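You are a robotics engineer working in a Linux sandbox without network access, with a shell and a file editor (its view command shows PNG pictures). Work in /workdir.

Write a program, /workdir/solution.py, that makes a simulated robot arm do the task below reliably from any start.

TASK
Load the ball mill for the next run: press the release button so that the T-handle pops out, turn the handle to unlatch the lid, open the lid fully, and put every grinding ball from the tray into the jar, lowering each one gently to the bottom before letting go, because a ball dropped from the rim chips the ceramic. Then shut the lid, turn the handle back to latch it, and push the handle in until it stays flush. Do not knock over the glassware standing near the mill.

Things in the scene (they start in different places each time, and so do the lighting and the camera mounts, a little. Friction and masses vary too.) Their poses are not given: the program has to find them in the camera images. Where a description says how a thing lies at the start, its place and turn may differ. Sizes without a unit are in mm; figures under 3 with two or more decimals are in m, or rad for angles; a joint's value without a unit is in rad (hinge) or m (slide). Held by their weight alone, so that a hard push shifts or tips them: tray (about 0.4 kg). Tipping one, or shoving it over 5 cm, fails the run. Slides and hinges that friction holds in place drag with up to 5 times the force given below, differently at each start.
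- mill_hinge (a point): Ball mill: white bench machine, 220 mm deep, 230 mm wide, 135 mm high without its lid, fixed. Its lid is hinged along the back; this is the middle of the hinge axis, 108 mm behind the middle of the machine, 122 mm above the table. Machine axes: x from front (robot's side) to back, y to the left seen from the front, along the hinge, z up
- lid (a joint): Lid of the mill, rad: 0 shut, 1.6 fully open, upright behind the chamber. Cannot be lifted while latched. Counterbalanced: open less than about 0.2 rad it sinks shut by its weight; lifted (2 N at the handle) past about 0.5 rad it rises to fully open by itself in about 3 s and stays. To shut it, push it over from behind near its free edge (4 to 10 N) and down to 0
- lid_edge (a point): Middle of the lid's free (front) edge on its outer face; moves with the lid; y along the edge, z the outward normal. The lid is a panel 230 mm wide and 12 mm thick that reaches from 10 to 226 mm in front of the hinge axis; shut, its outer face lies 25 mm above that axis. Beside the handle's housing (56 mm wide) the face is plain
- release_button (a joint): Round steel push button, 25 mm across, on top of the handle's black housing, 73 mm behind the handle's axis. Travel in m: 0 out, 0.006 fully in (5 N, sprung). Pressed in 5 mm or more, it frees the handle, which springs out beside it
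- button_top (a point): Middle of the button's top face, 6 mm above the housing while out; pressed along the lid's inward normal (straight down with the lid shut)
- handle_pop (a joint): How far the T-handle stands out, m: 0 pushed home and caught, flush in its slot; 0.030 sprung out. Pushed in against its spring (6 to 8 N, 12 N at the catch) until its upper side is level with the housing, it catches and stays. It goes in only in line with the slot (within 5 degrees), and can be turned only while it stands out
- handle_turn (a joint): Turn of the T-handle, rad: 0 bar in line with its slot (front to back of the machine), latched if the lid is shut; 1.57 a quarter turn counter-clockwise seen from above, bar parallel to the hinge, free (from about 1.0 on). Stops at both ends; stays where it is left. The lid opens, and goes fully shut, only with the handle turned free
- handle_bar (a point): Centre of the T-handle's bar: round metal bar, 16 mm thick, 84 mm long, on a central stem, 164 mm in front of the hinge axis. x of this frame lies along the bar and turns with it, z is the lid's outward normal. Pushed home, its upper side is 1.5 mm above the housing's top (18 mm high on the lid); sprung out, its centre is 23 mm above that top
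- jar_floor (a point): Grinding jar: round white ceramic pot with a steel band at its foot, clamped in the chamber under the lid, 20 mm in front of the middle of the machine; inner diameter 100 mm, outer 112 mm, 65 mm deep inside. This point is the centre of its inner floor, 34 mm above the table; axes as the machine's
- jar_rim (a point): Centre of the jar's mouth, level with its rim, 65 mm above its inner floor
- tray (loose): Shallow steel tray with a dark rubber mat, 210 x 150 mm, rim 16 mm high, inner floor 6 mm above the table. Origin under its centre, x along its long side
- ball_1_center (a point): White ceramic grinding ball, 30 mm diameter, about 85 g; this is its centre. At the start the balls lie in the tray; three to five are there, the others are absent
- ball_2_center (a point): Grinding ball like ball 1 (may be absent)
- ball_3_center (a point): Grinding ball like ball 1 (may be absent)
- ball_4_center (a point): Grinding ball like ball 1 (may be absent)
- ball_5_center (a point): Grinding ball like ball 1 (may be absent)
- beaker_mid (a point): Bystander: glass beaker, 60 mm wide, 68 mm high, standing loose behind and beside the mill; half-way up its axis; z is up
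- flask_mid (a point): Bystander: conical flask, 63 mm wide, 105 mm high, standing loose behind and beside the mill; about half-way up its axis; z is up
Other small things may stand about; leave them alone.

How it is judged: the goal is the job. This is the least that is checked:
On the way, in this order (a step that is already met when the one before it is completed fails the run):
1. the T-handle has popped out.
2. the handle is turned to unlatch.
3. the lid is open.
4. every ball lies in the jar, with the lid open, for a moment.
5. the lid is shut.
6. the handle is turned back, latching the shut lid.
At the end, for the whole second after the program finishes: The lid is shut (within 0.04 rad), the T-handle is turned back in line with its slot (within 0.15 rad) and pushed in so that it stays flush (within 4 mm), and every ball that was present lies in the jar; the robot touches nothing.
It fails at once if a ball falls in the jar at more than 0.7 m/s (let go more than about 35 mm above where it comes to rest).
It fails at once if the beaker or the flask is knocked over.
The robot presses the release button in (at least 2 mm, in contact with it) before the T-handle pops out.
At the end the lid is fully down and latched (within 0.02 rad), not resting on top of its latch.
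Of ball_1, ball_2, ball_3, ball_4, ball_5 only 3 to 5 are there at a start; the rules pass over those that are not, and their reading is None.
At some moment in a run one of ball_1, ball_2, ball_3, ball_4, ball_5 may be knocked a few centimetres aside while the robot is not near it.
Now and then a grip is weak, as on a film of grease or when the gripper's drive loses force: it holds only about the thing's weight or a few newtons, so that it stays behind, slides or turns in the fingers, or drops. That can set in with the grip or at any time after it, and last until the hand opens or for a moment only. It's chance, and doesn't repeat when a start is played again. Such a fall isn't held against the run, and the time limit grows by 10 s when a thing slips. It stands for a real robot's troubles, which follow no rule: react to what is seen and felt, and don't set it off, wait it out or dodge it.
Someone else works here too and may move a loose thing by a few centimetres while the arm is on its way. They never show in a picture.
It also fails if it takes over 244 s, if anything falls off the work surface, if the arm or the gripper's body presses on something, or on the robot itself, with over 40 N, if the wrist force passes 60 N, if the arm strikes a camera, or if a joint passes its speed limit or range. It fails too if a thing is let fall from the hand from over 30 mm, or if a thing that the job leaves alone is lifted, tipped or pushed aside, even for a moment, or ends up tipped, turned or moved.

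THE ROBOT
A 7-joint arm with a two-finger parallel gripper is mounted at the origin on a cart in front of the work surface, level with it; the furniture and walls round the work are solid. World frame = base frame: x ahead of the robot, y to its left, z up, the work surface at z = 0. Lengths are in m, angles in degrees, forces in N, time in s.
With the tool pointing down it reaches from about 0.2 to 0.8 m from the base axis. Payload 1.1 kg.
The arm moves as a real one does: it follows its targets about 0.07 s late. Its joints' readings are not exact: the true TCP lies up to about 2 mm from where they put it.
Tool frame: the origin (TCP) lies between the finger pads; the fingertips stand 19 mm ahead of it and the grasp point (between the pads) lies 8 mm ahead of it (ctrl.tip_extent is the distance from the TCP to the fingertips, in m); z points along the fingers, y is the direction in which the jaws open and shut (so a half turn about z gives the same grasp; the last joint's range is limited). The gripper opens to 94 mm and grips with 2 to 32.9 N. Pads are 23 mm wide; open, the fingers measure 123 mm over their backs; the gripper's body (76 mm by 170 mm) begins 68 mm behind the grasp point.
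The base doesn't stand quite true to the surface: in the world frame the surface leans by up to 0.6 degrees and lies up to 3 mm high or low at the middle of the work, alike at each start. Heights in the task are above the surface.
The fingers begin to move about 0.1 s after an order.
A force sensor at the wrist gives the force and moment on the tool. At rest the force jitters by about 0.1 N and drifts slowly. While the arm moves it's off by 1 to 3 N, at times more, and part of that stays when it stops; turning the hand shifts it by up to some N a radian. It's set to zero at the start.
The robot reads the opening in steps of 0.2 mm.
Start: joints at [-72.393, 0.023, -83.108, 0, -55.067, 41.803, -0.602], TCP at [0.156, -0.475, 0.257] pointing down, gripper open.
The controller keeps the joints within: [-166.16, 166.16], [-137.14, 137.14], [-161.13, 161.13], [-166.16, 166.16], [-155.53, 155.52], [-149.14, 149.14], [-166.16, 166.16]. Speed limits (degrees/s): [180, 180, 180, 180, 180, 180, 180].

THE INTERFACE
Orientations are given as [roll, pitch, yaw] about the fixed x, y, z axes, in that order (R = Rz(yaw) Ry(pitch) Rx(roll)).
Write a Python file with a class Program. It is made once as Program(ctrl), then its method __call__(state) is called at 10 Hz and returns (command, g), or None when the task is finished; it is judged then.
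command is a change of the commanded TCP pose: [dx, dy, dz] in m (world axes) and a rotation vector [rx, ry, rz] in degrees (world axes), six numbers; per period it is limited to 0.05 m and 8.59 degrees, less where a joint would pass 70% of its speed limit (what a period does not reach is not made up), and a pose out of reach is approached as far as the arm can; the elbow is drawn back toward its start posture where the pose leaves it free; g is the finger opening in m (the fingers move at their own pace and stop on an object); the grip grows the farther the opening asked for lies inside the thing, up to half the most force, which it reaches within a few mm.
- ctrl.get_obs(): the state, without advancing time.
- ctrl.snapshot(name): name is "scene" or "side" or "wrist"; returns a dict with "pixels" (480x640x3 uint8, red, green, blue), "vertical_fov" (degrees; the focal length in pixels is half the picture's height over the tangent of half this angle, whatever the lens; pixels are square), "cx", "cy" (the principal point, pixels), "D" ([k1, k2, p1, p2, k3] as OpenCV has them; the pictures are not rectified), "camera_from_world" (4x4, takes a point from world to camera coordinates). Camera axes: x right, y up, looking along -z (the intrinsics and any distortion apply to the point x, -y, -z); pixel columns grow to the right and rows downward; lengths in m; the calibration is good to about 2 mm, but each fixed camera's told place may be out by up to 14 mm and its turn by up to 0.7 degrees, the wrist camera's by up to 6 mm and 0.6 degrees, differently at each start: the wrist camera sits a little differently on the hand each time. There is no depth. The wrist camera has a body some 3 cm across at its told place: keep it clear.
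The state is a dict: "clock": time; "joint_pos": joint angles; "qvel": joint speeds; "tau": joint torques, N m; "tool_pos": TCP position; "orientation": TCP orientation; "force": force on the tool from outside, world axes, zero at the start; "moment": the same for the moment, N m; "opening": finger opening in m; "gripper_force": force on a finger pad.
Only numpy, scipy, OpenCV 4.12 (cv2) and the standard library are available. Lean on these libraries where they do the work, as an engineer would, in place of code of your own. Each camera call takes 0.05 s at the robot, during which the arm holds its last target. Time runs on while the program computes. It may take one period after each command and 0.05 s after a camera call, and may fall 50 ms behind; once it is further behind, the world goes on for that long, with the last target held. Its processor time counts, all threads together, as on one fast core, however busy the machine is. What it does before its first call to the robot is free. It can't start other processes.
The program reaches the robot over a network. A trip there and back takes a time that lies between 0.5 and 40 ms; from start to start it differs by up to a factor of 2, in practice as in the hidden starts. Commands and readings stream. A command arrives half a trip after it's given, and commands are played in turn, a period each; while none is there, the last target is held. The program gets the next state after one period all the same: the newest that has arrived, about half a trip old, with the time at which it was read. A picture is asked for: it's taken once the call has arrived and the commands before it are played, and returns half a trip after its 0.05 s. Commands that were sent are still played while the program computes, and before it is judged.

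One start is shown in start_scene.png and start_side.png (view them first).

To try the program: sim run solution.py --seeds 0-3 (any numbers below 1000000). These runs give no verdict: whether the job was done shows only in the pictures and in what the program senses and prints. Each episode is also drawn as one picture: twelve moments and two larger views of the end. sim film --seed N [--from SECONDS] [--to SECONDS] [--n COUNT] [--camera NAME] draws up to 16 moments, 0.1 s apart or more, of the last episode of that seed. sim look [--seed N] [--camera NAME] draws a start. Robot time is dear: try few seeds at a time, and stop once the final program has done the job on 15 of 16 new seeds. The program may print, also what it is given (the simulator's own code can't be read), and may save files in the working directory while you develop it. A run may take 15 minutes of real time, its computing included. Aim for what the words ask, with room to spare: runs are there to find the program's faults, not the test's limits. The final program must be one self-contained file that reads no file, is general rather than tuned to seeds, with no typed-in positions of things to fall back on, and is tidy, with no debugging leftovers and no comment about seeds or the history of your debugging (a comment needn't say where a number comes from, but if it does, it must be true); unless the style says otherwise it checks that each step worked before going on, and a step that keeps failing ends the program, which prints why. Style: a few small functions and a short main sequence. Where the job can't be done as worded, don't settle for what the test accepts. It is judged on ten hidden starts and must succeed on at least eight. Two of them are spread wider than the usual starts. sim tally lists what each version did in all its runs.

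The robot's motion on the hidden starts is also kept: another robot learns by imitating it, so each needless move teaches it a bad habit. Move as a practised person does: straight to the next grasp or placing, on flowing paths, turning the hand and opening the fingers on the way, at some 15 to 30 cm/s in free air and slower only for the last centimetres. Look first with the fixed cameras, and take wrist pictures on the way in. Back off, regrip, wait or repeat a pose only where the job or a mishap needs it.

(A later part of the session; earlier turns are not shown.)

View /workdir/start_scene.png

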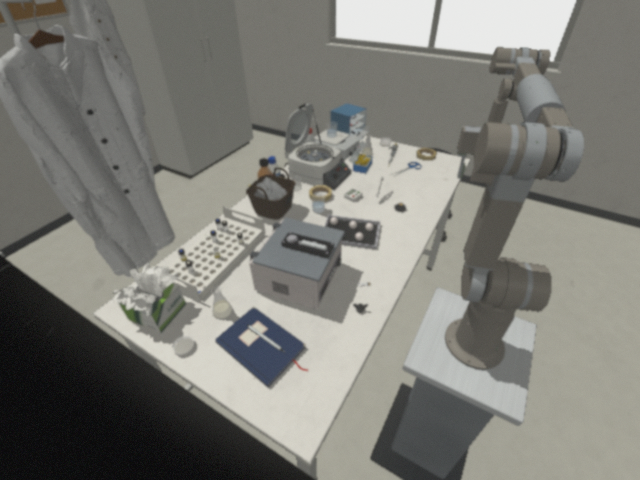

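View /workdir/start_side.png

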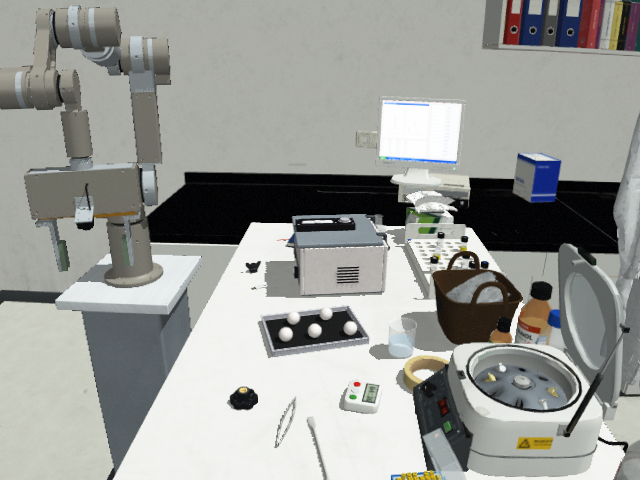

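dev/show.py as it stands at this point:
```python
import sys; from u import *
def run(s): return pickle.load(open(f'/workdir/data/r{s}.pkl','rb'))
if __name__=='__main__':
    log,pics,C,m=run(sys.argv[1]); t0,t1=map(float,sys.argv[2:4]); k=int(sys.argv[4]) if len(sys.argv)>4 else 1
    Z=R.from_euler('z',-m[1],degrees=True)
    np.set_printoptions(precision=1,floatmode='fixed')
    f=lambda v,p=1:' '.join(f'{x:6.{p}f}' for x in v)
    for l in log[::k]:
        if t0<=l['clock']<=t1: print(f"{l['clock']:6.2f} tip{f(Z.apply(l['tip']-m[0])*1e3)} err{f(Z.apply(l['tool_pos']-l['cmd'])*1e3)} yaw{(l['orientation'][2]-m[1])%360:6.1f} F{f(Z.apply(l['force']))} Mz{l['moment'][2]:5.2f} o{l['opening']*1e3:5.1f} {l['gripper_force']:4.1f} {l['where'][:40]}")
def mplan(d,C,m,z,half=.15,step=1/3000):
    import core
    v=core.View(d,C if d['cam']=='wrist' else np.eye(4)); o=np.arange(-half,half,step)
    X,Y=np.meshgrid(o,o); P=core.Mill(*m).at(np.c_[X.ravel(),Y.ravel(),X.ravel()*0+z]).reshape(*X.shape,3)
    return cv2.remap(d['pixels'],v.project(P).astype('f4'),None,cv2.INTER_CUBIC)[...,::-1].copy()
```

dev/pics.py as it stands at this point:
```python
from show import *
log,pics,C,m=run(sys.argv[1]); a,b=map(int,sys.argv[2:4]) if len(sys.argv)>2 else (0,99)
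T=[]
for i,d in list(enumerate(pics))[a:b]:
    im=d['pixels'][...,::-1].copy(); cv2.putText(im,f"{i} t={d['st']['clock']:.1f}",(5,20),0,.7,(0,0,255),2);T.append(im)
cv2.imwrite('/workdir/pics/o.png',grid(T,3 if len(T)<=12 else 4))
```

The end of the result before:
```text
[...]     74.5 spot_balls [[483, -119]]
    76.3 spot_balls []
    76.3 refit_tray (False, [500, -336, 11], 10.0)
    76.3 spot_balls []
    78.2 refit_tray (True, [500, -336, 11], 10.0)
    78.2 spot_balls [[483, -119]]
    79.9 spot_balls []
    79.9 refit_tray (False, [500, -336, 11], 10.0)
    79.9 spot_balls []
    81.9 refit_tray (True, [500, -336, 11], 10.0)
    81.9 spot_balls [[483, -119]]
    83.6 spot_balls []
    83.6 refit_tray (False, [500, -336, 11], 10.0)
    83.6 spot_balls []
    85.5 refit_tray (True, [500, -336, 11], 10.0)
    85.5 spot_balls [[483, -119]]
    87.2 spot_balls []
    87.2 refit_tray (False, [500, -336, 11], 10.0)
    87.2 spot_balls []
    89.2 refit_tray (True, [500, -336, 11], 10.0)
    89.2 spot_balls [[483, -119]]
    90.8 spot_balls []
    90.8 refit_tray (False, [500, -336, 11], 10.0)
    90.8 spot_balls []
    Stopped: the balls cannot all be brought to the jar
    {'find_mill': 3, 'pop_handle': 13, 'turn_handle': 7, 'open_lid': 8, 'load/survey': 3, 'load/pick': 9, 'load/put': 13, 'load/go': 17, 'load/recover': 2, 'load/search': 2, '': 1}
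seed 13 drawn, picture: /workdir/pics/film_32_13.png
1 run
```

```bash
cd /workdir/dev; python3 show.py 13 7 17 2; python3 show.py 13 29.5 33;python3 show.py 13 41 42.2;  python3 show.py 13 58 59.3; python3 -c "
import pickle
log,pics,c,m=pickle.load(open('../data/r13.pkl','rb'))
print([(i,p['cam'],round(p['st']['clock'],1)) for i,p in enumerate(pics)])"; python3 pics.py 13 12 28
```

View /workdir/pics/o.png

```text
  7.01 tip -55.8    1.5  179.8 err   0.3    0.7    0.8 yaw 183.7 F   1.6    5.0    0.9 Mz-0.16 o 15.8 16.5 turn_handle/until
  7.21 tip -55.8    1.5  179.8 err   0.4   -0.3    0.8 yaw 193.3 F   0.8    7.2    1.7 Mz-0.18 o 15.8 16.5 turn_handle/until
  7.41 tip -55.5   -0.8  179.8 err  -0.1   -0.2    0.0 yaw 203.8 F   0.5   -0.5    0.3 Mz-0.00 o 26.5  0.0 turn_handle/wait
  7.61 tip -56.0   -0.9  179.8 err  -0.5   -0.3    0.1 yaw 204.3 F   0.8   -0.4    0.4 Mz-0.01 o 39.6  0.0 turn_handle/grip_bar/go
  7.81 tip -56.2   -0.9  179.8 err  -0.4   -0.6    0.4 yaw 200.8 F   0.9    0.7    0.3 Mz 0.00 o 40.0  0.0 turn_handle/grip_bar/wait
  8.01 tip -56.1   -0.9  179.8 err  -0.2   -0.8    0.7 yaw 192.5 F   1.0   -0.4   -0.0 Mz-0.01 o 40.0  0.0 turn_handle/grip_bar/wait
  8.21 tip -56.2   -0.9  179.8 err  -0.2   -0.8    0.8 yaw 185.7 F   0.5   -0.2    0.1 Mz-0.02 o 40.0  0.0 turn_handle/grip_bar/wait
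  8.41 tip -56.2   -0.9  179.8 err  -0.2   -0.8    0.8 yaw 184.0 F   1.0    0.2   -0.0 Mz 0.00 o 27.3  0.0 turn_handle/grip_bar/wait
  8.61 tip -56.3    1.7  179.8 err  -0.4    1.7    0.8 yaw 184.0 F   3.3    0.2   -0.1 Mz 0.13 o 17.6 15.2 turn_handle/until
  8.81 tip -56.4    1.6  179.8 err  -0.5    1.5    0.8 yaw 185.2 F   1.5    2.8    0.3 Mz 0.07 o 17.2 15.2 turn_handle/until
  9.01 tip -56.1    1.7  179.9 err  -0.4    1.4    0.9 yaw 191.9 F   3.2    3.3   -0.6 Mz-0.18 o 15.8 16.4 turn_handle/until
  9.21 tip -56.1    1.7  179.9 err  -0.4    1.3    0.9 yaw 204.4 F   2.6    3.8   -0.3 Mz-0.19 o 15.8 16.4 turn_handle/until
  9.41 tip -56.1    1.7  179.9 err  -0.4    0.8    0.9 yaw 218.7 F   1.9    5.4   -0.5 Mz-0.20 o 15.8 16.4 turn_handle/until
  9.61 tip -56.2    1.7  179.9 err  -0.4    0.5    0.9 yaw 233.1 F   1.7    4.7    0.7 Mz-0.21 o 15.8 16.4 turn_handle/until
  9.81 tip -56.2    1.7  179.9 err  -0.5    0.0    0.9 yaw 247.4 F   0.3    4.6    1.0 Mz-0.21 o 15.8 16.4 turn_handle/until
 10.01 tip -56.3    1.7  179.8 err  -0.5   -0.5    0.8 yaw 260.4 F   0.6    5.3   -0.1 Mz-0.20 o 15.8 16.5 turn_handle/until
 10.21 tip -56.3    1.7  179.8 err  -0.4   -1.0    0.8 yaw 267.9 F   1.3    5.2   -0.2 Mz-0.18 o 15.8 16.5 turn_handle/until
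 10.41 tip -56.4    1.7  179.9 err  -2.0   -1.6   -1.8 yaw 269.8 F   3.4    5.0   -1.4 Mz-0.17 o 15.8 16.5 open_lid/until
 10.61 tip -55.0    1.8  183.4 err  -6.3   -1.7   -7.7 yaw 269.9 F   4.4    1.7   -3.7 Mz-0.16 o 15.8 16.5 open_lid/until
 10.81 tip -48.9    2.0  194.9 err  -8.7   -1.3  -10.6 yaw 270.2 F   1.3    0.9   -0.8 Mz-0.04 o 28.3  0.0 open_lid/until
 11.01 tip -39.9    1.4  209.8 err  -9.5   -1.9   -9.9 yaw 270.1 F   0.6    0.5   -0.6 Mz-0.04 o 45.5  0.0 open_lid/until
 11.21 tip -29.8    1.4  224.0 err -10.6   -1.8   -9.0 yaw 270.1 F   2.0    0.4   -0.6 Mz-0.03 o 45.7  0.0 open_lid/until
 11.41 tip -19.5    1.4  237.0 err -12.7   -1.9   -8.0 yaw 270.1 F   2.0   -0.1    0.9 Mz-0.04 o 14.5  0.0 open_lid/until
 11.61 tip -10.0    1.0  245.6 err   2.7   -0.2   -5.8 yaw 270.1 F   0.5   -0.2   -1.1 Mz-0.04 o  8.1  0.0 open_lid/go
 11.81 tip -12.4    0.5  252.6 err   0.4   -0.8  -29.2 yaw 270.0 F   1.0    0.7   -0.8 Mz-0.05 o 38.8  0.0 open_lid/go
 12.01 tip -13.3    0.3  287.5 err   8.0   -1.1  -31.6 yaw 270.0 F   1.6    0.1   -1.8 Mz-0.04 o 44.0  0.0 open_lid/wait
 12.21 tip -21.8   -1.1  326.0 err   7.0   -2.6  -10.2 yaw 269.7 F   1.0    1.0    0.7 Mz-0.03 o 44.0  0.0 open_lid/wait
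 12.41 tip -27.6   -0.2  341.4 err   1.8   -1.6    3.3 yaw 269.8 F   0.8    0.5    0.8 Mz-0.04 o 44.0  0.0 open_lid/wait
 12.61 tip -28.5    0.8  341.4 err   0.9   -0.5    3.3 yaw 270.0 F   1.2    0.2   -0.3 Mz-0.04 o 44.0  0.0 open_lid/wait
 12.81 tip -29.7    0.9  339.7 err  -0.2   -0.4    1.6 yaw 270.0 F   1.3    0.2    0.1 Mz-0.04 o 44.0  0.0 open_lid/wait
 13.11 tip -30.6    0.8  338.3 err   0.0   -0.5    4.8 yaw 270.0 F   1.4   -0.7    0.9 Mz-0.03 o 44.0  0.0 open_lid/go
 13.31 tip -31.2    0.8  330.7 err   3.3   -0.3   14.6 yaw 270.0 F   1.6    0.5    1.0 Mz-0.06 o 44.0  0.0 open_lid/go
 13.51 tip -35.2    0.6  311.9 err   5.0   -0.2   22.4 yaw 270.0 F   0.5   -1.1    0.3 Mz-0.05 o 44.0  0.0 open_lid/go
 13.71 tip -41.4    0.3  284.8 err   4.7   -0.2   23.1 yaw 270.0 F   1.8   -0.1    1.3 Mz-0.03 o 44.0  0.0 open_lid/go
 13.91 tip -47.4    0.0  257.0 err   4.3   -0.3   22.9 yaw 270.0 F   0.9   -0.1    0.8 Mz-0.04 o 44.0  0.0 open_lid/grip_bar/go
 14.11 tip -53.1   -0.3  229.6 err   2.2   -0.4   21.5 yaw 270.0 F   1.1   -0.5    0.5 Mz-0.04 o 44.0  0.0 open_lid/grip_bar/go
 14.31 tip -56.4   -0.4  204.5 err  -0.3   -0.5   16.1 yaw 270.0 F   0.6   -0.4   -1.0 Mz-0.03 o 44.0  0.0 open_lid/grip_bar/wait
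 14.51 tip -56.4   -0.4  188.0 err  -0.4   -0.4    8.0 yaw 270.0 F   1.2    0.1   -0.6 Mz-0.05 o 44.0  0.0 open_lid/grip_bar/wait
 14.71 tip -55.6   -0.3  183.3 err   0.3   -0.3    4.3 yaw 270.0 F   1.5   -0.1   -0.4 Mz-0.04 o 44.0  0.0 open_lid/grip_bar/wait
 14.91 tip -56.0   -0.3  181.4 err   0.0   -0.3    2.4 yaw 270.0 F  -3.8    0.2    5.0 Mz-0.10 o 15.8 16.4 open_lid/grip_bar/wait
 15.11 tip -56.0   -0.3  180.6 err  -1.2   -0.3   -1.4 yaw 270.0 F  -3.9    0.2    5.0 Mz-0.09 o 15.8 16.4 open_lid/until
 15.31 tip -56.0   -0.3  181.6 err  -6.3   -0.3  -10.3 yaw 270.0 F  -2.5    0.3   -0.5 Mz-0.12 o 15.8 16.5 open_lid/until
 15.51 tip -51.9    0.0  191.8 err -10.4    0.5  -14.6 yaw 270.2 F  -2.4   -5.3   -1.7 Mz-0.11 o 15.8 16.5 open_lid/until
 15.71 tip -44.5   -0.0  206.0 err -12.5    0.6  -14.6 yaw 270.3 F  -3.5   -2.7   -0.4 Mz-0.10 o 15.8 16.4 open_lid/until
 15.91 tip -35.1    0.1  220.6 err -13.7    0.8  -13.3 yaw 270.3 F  -5.1   -1.9    1.1 Mz-0.07 o 15.8 16.4 open_lid/until
 16.11 tip -24.5    0.2  234.1 err -15.1    1.0  -11.8 yaw 270.3 F  -3.1   -1.9    2.2 Mz-0.05 o 15.8 16.4 open_lid/until
 16.31 tip -13.0    0.3  246.1 err -16.2    1.1  -10.3 yaw 270.3 F  -3.8   -1.7    0.7 Mz-0.05 o 15.8 16.4 open_lid/until
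 16.51 tip  -0.7    0.4  256.6 err -12.0    1.3   -6.4 yaw 270.3 F  -4.6   -1.4    4.6 Mz-0.01 o 15.8 16.4 open_lid/until
 16.71 tip   7.9    0.5  263.0 err  -7.1    1.4  -10.3 yaw 270.3 F  -1.4   -2.4    3.3 Mz-0.00 o 15.8 16.4 open_lid/go
 16.91 tip  15.7    1.1  273.2 err   0.8    1.9  -30.6 yaw 270.2 F   3.3   -0.2    0.7 Mz-0.05 o 41.8  0.0 open_lid/go
 29.58 tip -65.2 -320.6   18.1 err  -4.5   -4.0  -32.0 yaw 127.0 F  -0.7   -0.4   -1.0 Mz 0.02 o 29.1 16.5 load/put/until
 29.68 tip -65.8 -320.3   33.3 err  -5.0  -13.1  -35.0 yaw 127.0 F   0.3   -0.7   -1.5 Mz 0.02 o 29.1 16.5 load/put/until
 29.78 tip -63.8 -317.5   54.6 err  -3.2  -25.0  -30.9 yaw 127.3 F  -0.6    0.9    0.5 Mz 0.01 o 29.1 16.4 load/put/until
 29.88 tip -62.1 -306.6   75.0 err  -1.6  -33.0  -25.5 yaw 127.8 F   0.8    1.5    0.3 Mz 0.01 o 29.1 16.4 load/put/until
 29.98 tip -61.4 -290.6   92.5 err  -0.9  -38.1  -21.6 yaw 128.2 F  -0.6    1.0    0.2 Mz 0.01 o 29.1 16.4 load/put/until
 30.08 tip -59.5 -271.5  109.0 err   0.9  -40.7  -18.5 yaw 128.7 F  -0.4   -0.5   -2.3 Mz 0.02 o 29.1 16.5 load/put/until
 30.18 tip -57.9 -250.4  124.3 err   2.4  -41.5  -16.0 yaw 129.2 F  -0.3    0.4    0.1 Mz 0.01 o 29.1 16.4 load/put/until
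 30.28 tip -57.5 -228.5  137.8 err   2.4  -41.8  -13.7 yaw 129.7 F   0.4    0.1   -1.2 Mz-0.00 o 29.1 16.4 load/put/until
 30.38 tip -58.1 -206.1  149.2 err   1.1  -42.5  -10.8 yaw 130.2 F   1.3   -0.1   -1.1 Mz 0.00 o 29.1 16.4 load/put/until
 30.48 tip -58.6 -183.2  158.1 err  -0.6  -43.6   -7.0 yaw 130.7 F   0.6    0.8   -0.2 Mz 0.02 o 34.1  0.0 load/put/until
 30.58 tip -58.5 -159.6  164.2 err  -2.3  -44.8   -3.2 yaw 131.2 F   1.8    0.6   -0.6 Mz 0.02 o 35.0  0.0 load/put/until
 30.68 tip -57.3 -135.3  167.8 err  -3.1  -45.7   -0.2 yaw 131.6 F  -0.4   -0.5    0.4 Mz-0.00 o 22.8  0.0 load/put/until
 30.78 tip -55.2 -110.4  169.5 err  -0.0   -1.2   -0.3 yaw 132.1 F  -0.0   -2.3    0.1 Mz 0.01 o 16.8  0.0 load/recover/go
 30.88 tip -54.0  -97.8  170.9 err   1.3    7.4    0.1 yaw 133.2 F   0.3    0.7   -0.8 Mz 0.01 o 16.0  0.0 load/recover/go
 30.98 tip -54.7 -104.8  171.9 err   1.0   -7.4   -1.0 yaw 134.2 F   0.5   -0.8   -0.0 Mz-0.01 o 16.0  0.0 load/recover/go
 31.08 tip -55.5 -104.0  172.3 err   0.7  -18.3   -3.8 yaw 136.2 F   1.5   -1.2   -0.5 Mz 0.00 o 16.0  0.0 load/recover/go
 31.18 tip -56.1  -96.8  174.3 err   0.8  -25.6   -5.7 yaw 140.0 F   0.5   -0.7   -0.4 Mz 0.00 o 16.0  0.0 load/recover/go
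 31.28 tip -56.5  -84.7  177.9 err   1.0  -29.2   -6.5 yaw 145.4 F   0.9   -0.5   -0.4 Mz 0.00 o 16.0  0.0 load/recover/go
 31.38 tip -57.0  -69.9  182.1 err   1.3  -30.2   -6.7 yaw 151.7 F   0.3    0.6    0.9 Mz-0.00 o 16.0  0.0 load/recover/go
 31.48 tip -57.5  -54.0  186.6 err   1.4  -28.9   -6.3 yaw 158.4 F   0.3    0.8   -1.2 Mz-0.00 o 16.0  0.0 load/recover/wait
 31.58 tip -58.0  -38.6  191.0 err   1.4  -25.3   -5.2 yaw 164.9 F   1.4   -0.1   -1.2 Mz 0.00 o 16.0  0.0 load/recover/wait
 31.68 tip -58.5  -24.8  195.2 err   1.2  -19.5   -3.3 yaw 170.7 F   0.3   -0.6    0.1 Mz-0.01 o 16.0  0.0 load/recover/wait
 31.78 tip -58.7  -14.1  198.9 err   1.1  -12.8   -0.8 yaw 175.1 F   1.2    0.3   -1.2 Mz-0.01 o 16.0  0.0 load/recover/wait
 31.88 tip -58.9   -7.3  201.3 err   1.0   -7.3    1.3 yaw 177.9 F  -0.6   -1.1    0.4 Mz-0.01 o 16.0  0.0 load/recover/wait
 31.98 tip -59.2   -3.5  202.5 err   0.7   -3.5    2.5 yaw 179.3 F   0.7   -0.5   -0.1 Mz-0.02 o 16.0  0.0 load/recover/wait
 32.08 tip -59.4   -1.8  202.8 err   0.5   -1.8    2.8 yaw 179.8 F   0.8   -0.6   -0.2 Mz-0.01 o 16.0  0.0 load/recover/wait
 32.18 tip -59.6   -1.3  202.8 err   0.3   -1.3    2.8 yaw 179.9 F   1.0   -0.4    0.3 Mz-0.02 o 16.0  0.0 load/recover/wait
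 32.28 tip -59.6   -0.9  202.8 err   0.3   -0.9    2.8 yaw 179.9 F   0.9   -0.3    0.3 Mz-0.02 o 16.0  0.0 load/go
 32.43 tip -59.7   -0.6  201.9 err   0.5    1.5    2.0 yaw 180.0 F   1.0   -0.3   -0.1 Mz-0.01 o 16.0  0.0 load/survey/look_down_on/go
 32.53 tip -59.8   -0.6  201.5 err   1.4    8.0    2.0 yaw 180.1 F   1.2   -0.2    0.4 Mz-0.01 o 16.0  0.0 load/survey/look_down_on/go
 32.63 tip -60.2   -1.3  201.4 err   2.8   20.3    2.7 yaw 180.7 F   1.1   -0.3    0.0 Mz-0.01 o 16.0  0.0 load/survey/look_down_on/go
 32.73 tip -60.3   -9.2  200.6 err   5.5   31.9    3.1 yaw 181.2 F  -0.3    0.3    0.7 Mz 0.01 o 16.0  0.0 load/survey/look_down_on/go
 32.83 tip -62.4  -24.7  199.0 err   6.8   40.2    2.9 yaw 181.9 F   1.4   -0.1   -0.4 Mz-0.01 o 16.0  0.0 load/survey/look_down_on/go
 32.93 tip -65.3  -45.7  197.8 err   7.6   45.1    3.3 yaw 182.8 F   0.9   -0.5    1.7 Mz-0.01 o 16.0  0.0 load/survey/look_down_on/go
 41.07 tip -42.4    5.6   40.0 err   0.4   -0.5    2.0 yaw 165.0 F   0.1   -0.7    3.9 Mz 0.01 o 29.1 16.4 load/put/wait
 41.17 tip -42.1    5.6   40.0 err   0.6   -0.5    1.4 yaw 165.0 F  -0.5   -0.5    5.2 Mz 0.02 o 29.1 16.5 load/put/go
 41.27 tip -42.1    5.7   39.3 err   0.7   -0.4   -0.7 yaw 165.0 F   0.3   -0.1   -0.2 Mz 0.01 o 33.3  0.0 load/put/go
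 41.37 tip -42.2    5.7   39.2 err   0.6   -0.5   -3.9 yaw 165.0 F   0.5   -0.2   -0.2 Mz 0.00 o 33.9  0.0 load/put/go
 41.47 tip -42.6    5.6   39.2 err   0.2   -0.5  -10.2 yaw 165.0 F   0.8   -0.1   -0.1 Mz 0.01 o 34.1  0.0 load/go
 41.57 tip -44.3    5.4   39.6 err  -1.4   -0.7  -20.8 yaw 165.0 F   4.0    0.2   -3.8 Mz 0.08 o 34.1  1.8 load/go
 41.67 tip -45.0    6.1   46.8 err  -2.0    0.0  -30.8 yaw 165.0 F   4.0    2.3   -6.7 Mz 0.08 o 34.1  2.5 load/go
 41.77 tip -45.1    6.1   62.5 err  -2.2   -0.0  -37.7 yaw 165.0 F   3.3    2.0   -4.0 Mz 0.04 o 34.1  1.5 load/go
 41.87 tip -45.3    6.1   84.3 err  -2.3    2.1  -39.9 yaw 165.0 F   0.4    1.3   -0.8 Mz 0.02 o 34.1  0.1 load/pick/go
 41.97 tip -44.1    5.8  109.7 err  -1.3    8.2  -35.7 yaw 164.9 F   1.8    0.3   -0.8 Mz-0.00 o 34.1  0.0 load/pick/go
 42.07 tip -43.1    2.5  134.1 err  -0.6   17.9  -25.5 yaw 164.6 F   2.3    0.3    0.1 Mz 0.00 o 40.6  0.0 load/pick/go
 42.17 tip -42.2   -6.0  153.3 err  -0.0   28.8  -13.3 yaw 164.0 F  -0.4   -0.2   -1.4 Mz 0.01 o 41.8  0.0 load/pick/go
 58.08 tip -15.0   -3.6   43.3 err  -0.2   -0.6    5.4 yaw 150.0 F   0.8   -0.1   -0.8 Mz 0.00 o 29.1 16.4 load/put/lower/_press/press
 58.17 tip -14.4   -3.5   42.3 err   0.4   -0.5    5.5 yaw 150.0 F   0.6    0.4   -0.3 Mz 0.01 o 29.1 16.4 load/put/lower/_press/press
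 58.27 tip -14.4   -3.5   40.3 err   0.4   -0.5    3.6 yaw 150.0 F  -0.6   -0.9    7.5 Mz-0.00 o 29.1 16.5 load/put/wait
 58.38 tip -14.2   -3.6   40.2 err   0.6   -0.6    2.9 yaw 150.0 F  -1.5   -2.3   12.3 Mz-0.01 o 29.1 16.5 load/put/go
 58.48 tip -14.3   -3.5   39.1 err   0.5   -0.5    0.3 yaw 150.0 F  -0.1   -0.1    0.2 Mz-0.01 o 33.3  0.0 load/put/go
 58.58 tip -14.4   -3.5   38.8 err   0.4   -0.5   -3.0 yaw 150.0 F   0.2   -0.1    0.2 Mz 0.00 o 33.9  0.0 load/put/go
 58.67 tip -14.6   -3.5   38.8 err   0.3   -0.5   -9.3 yaw 150.0 F   0.7   -0.1    0.3 Mz 0.01 o 34.1  0.0 load/go
 58.77 tip -16.7   -3.8   38.9 err  -1.7   -0.8  -20.3 yaw 150.0 F   0.5   -0.5    0.0 Mz-0.01 o 34.1  0.1 load/go
 58.88 tip -18.4   -4.1   45.1 err  -3.3   -1.1  -31.4 yaw 150.0 F   1.3   -1.1   -1.2 Mz 0.01 o 34.1  1.0 load/go
 58.98 tip -18.1   -4.0   61.0 err  -3.1   -1.0  -38.5 yaw 150.0 F   0.3   -0.0   -0.3 Mz 0.00 o 34.1  0.0 load/go
 59.08 tip -16.3   -3.8   83.1 err  -0.6    1.2  -40.6 yaw 150.0 F  -0.6    0.6   -0.2 Mz 0.01 o 34.1  0.0 load/survey/look_down_on/go
 59.17 tip -15.3   -3.6  108.9 err   2.8    7.3  -36.3 yaw 150.1 F   0.4   -1.1   -0.8 Mz 0.01 o 34.1  0.0 load/survey/look_down_on/go
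 59.27 tip -16.1   -4.1  133.6 err   6.8   18.6  -25.8 yaw 150.9 F  -0.3    0.2   -0.5 Mz 0.00 o 34.1  0.0 load/survey/look_down_on/go
[(0, 'wrist', 0.1), (1, 'scene', 0.1), (2, 'side', 0.2), (3, 'wrist', 2.6), (4, 'scene', 13.0), (5, 'side', 13.0), (6, 'wrist', 18.8), (7, 'wrist', 19.6), (8, 'scene', 21.1), (9, 'side', 21.2), (10, 'wrist', 23.4), (11, 'wrist', 27.8), (12, 'wrist', 32.3), (13, 'wrist', 34.2), (14, 'wrist', 35.2), (15, 'wrist', 38.9), (16, 'wrist', 43.3), (17, 'wrist', 46.8), (18, 'wrist', 51.4), (19, 'wrist', 55.1), (20, 'wrist', 60.9), (21, 'wrist', 62.6), (22, 'wrist', 63.8), (23, 'wrist', 65.2), (24, 'wrist', 67.3), (25, 'wrist', 69.0), (26, 'wrist', 71.0), (27, 'wrist', 72.7), (28, 'wrist', 74.6), (29, 'wrist', 76.3), (30, 'wrist', 78.3), (31, 'wrist', 80.0), (32, 'wrist', 81.9), (33, 'wrist', 83.7), (34, 'wrist', 85.6), (35, 'wrist', 87.3), (36, 'wrist', 89.2), (37, 'wrist', 90.9)]
```

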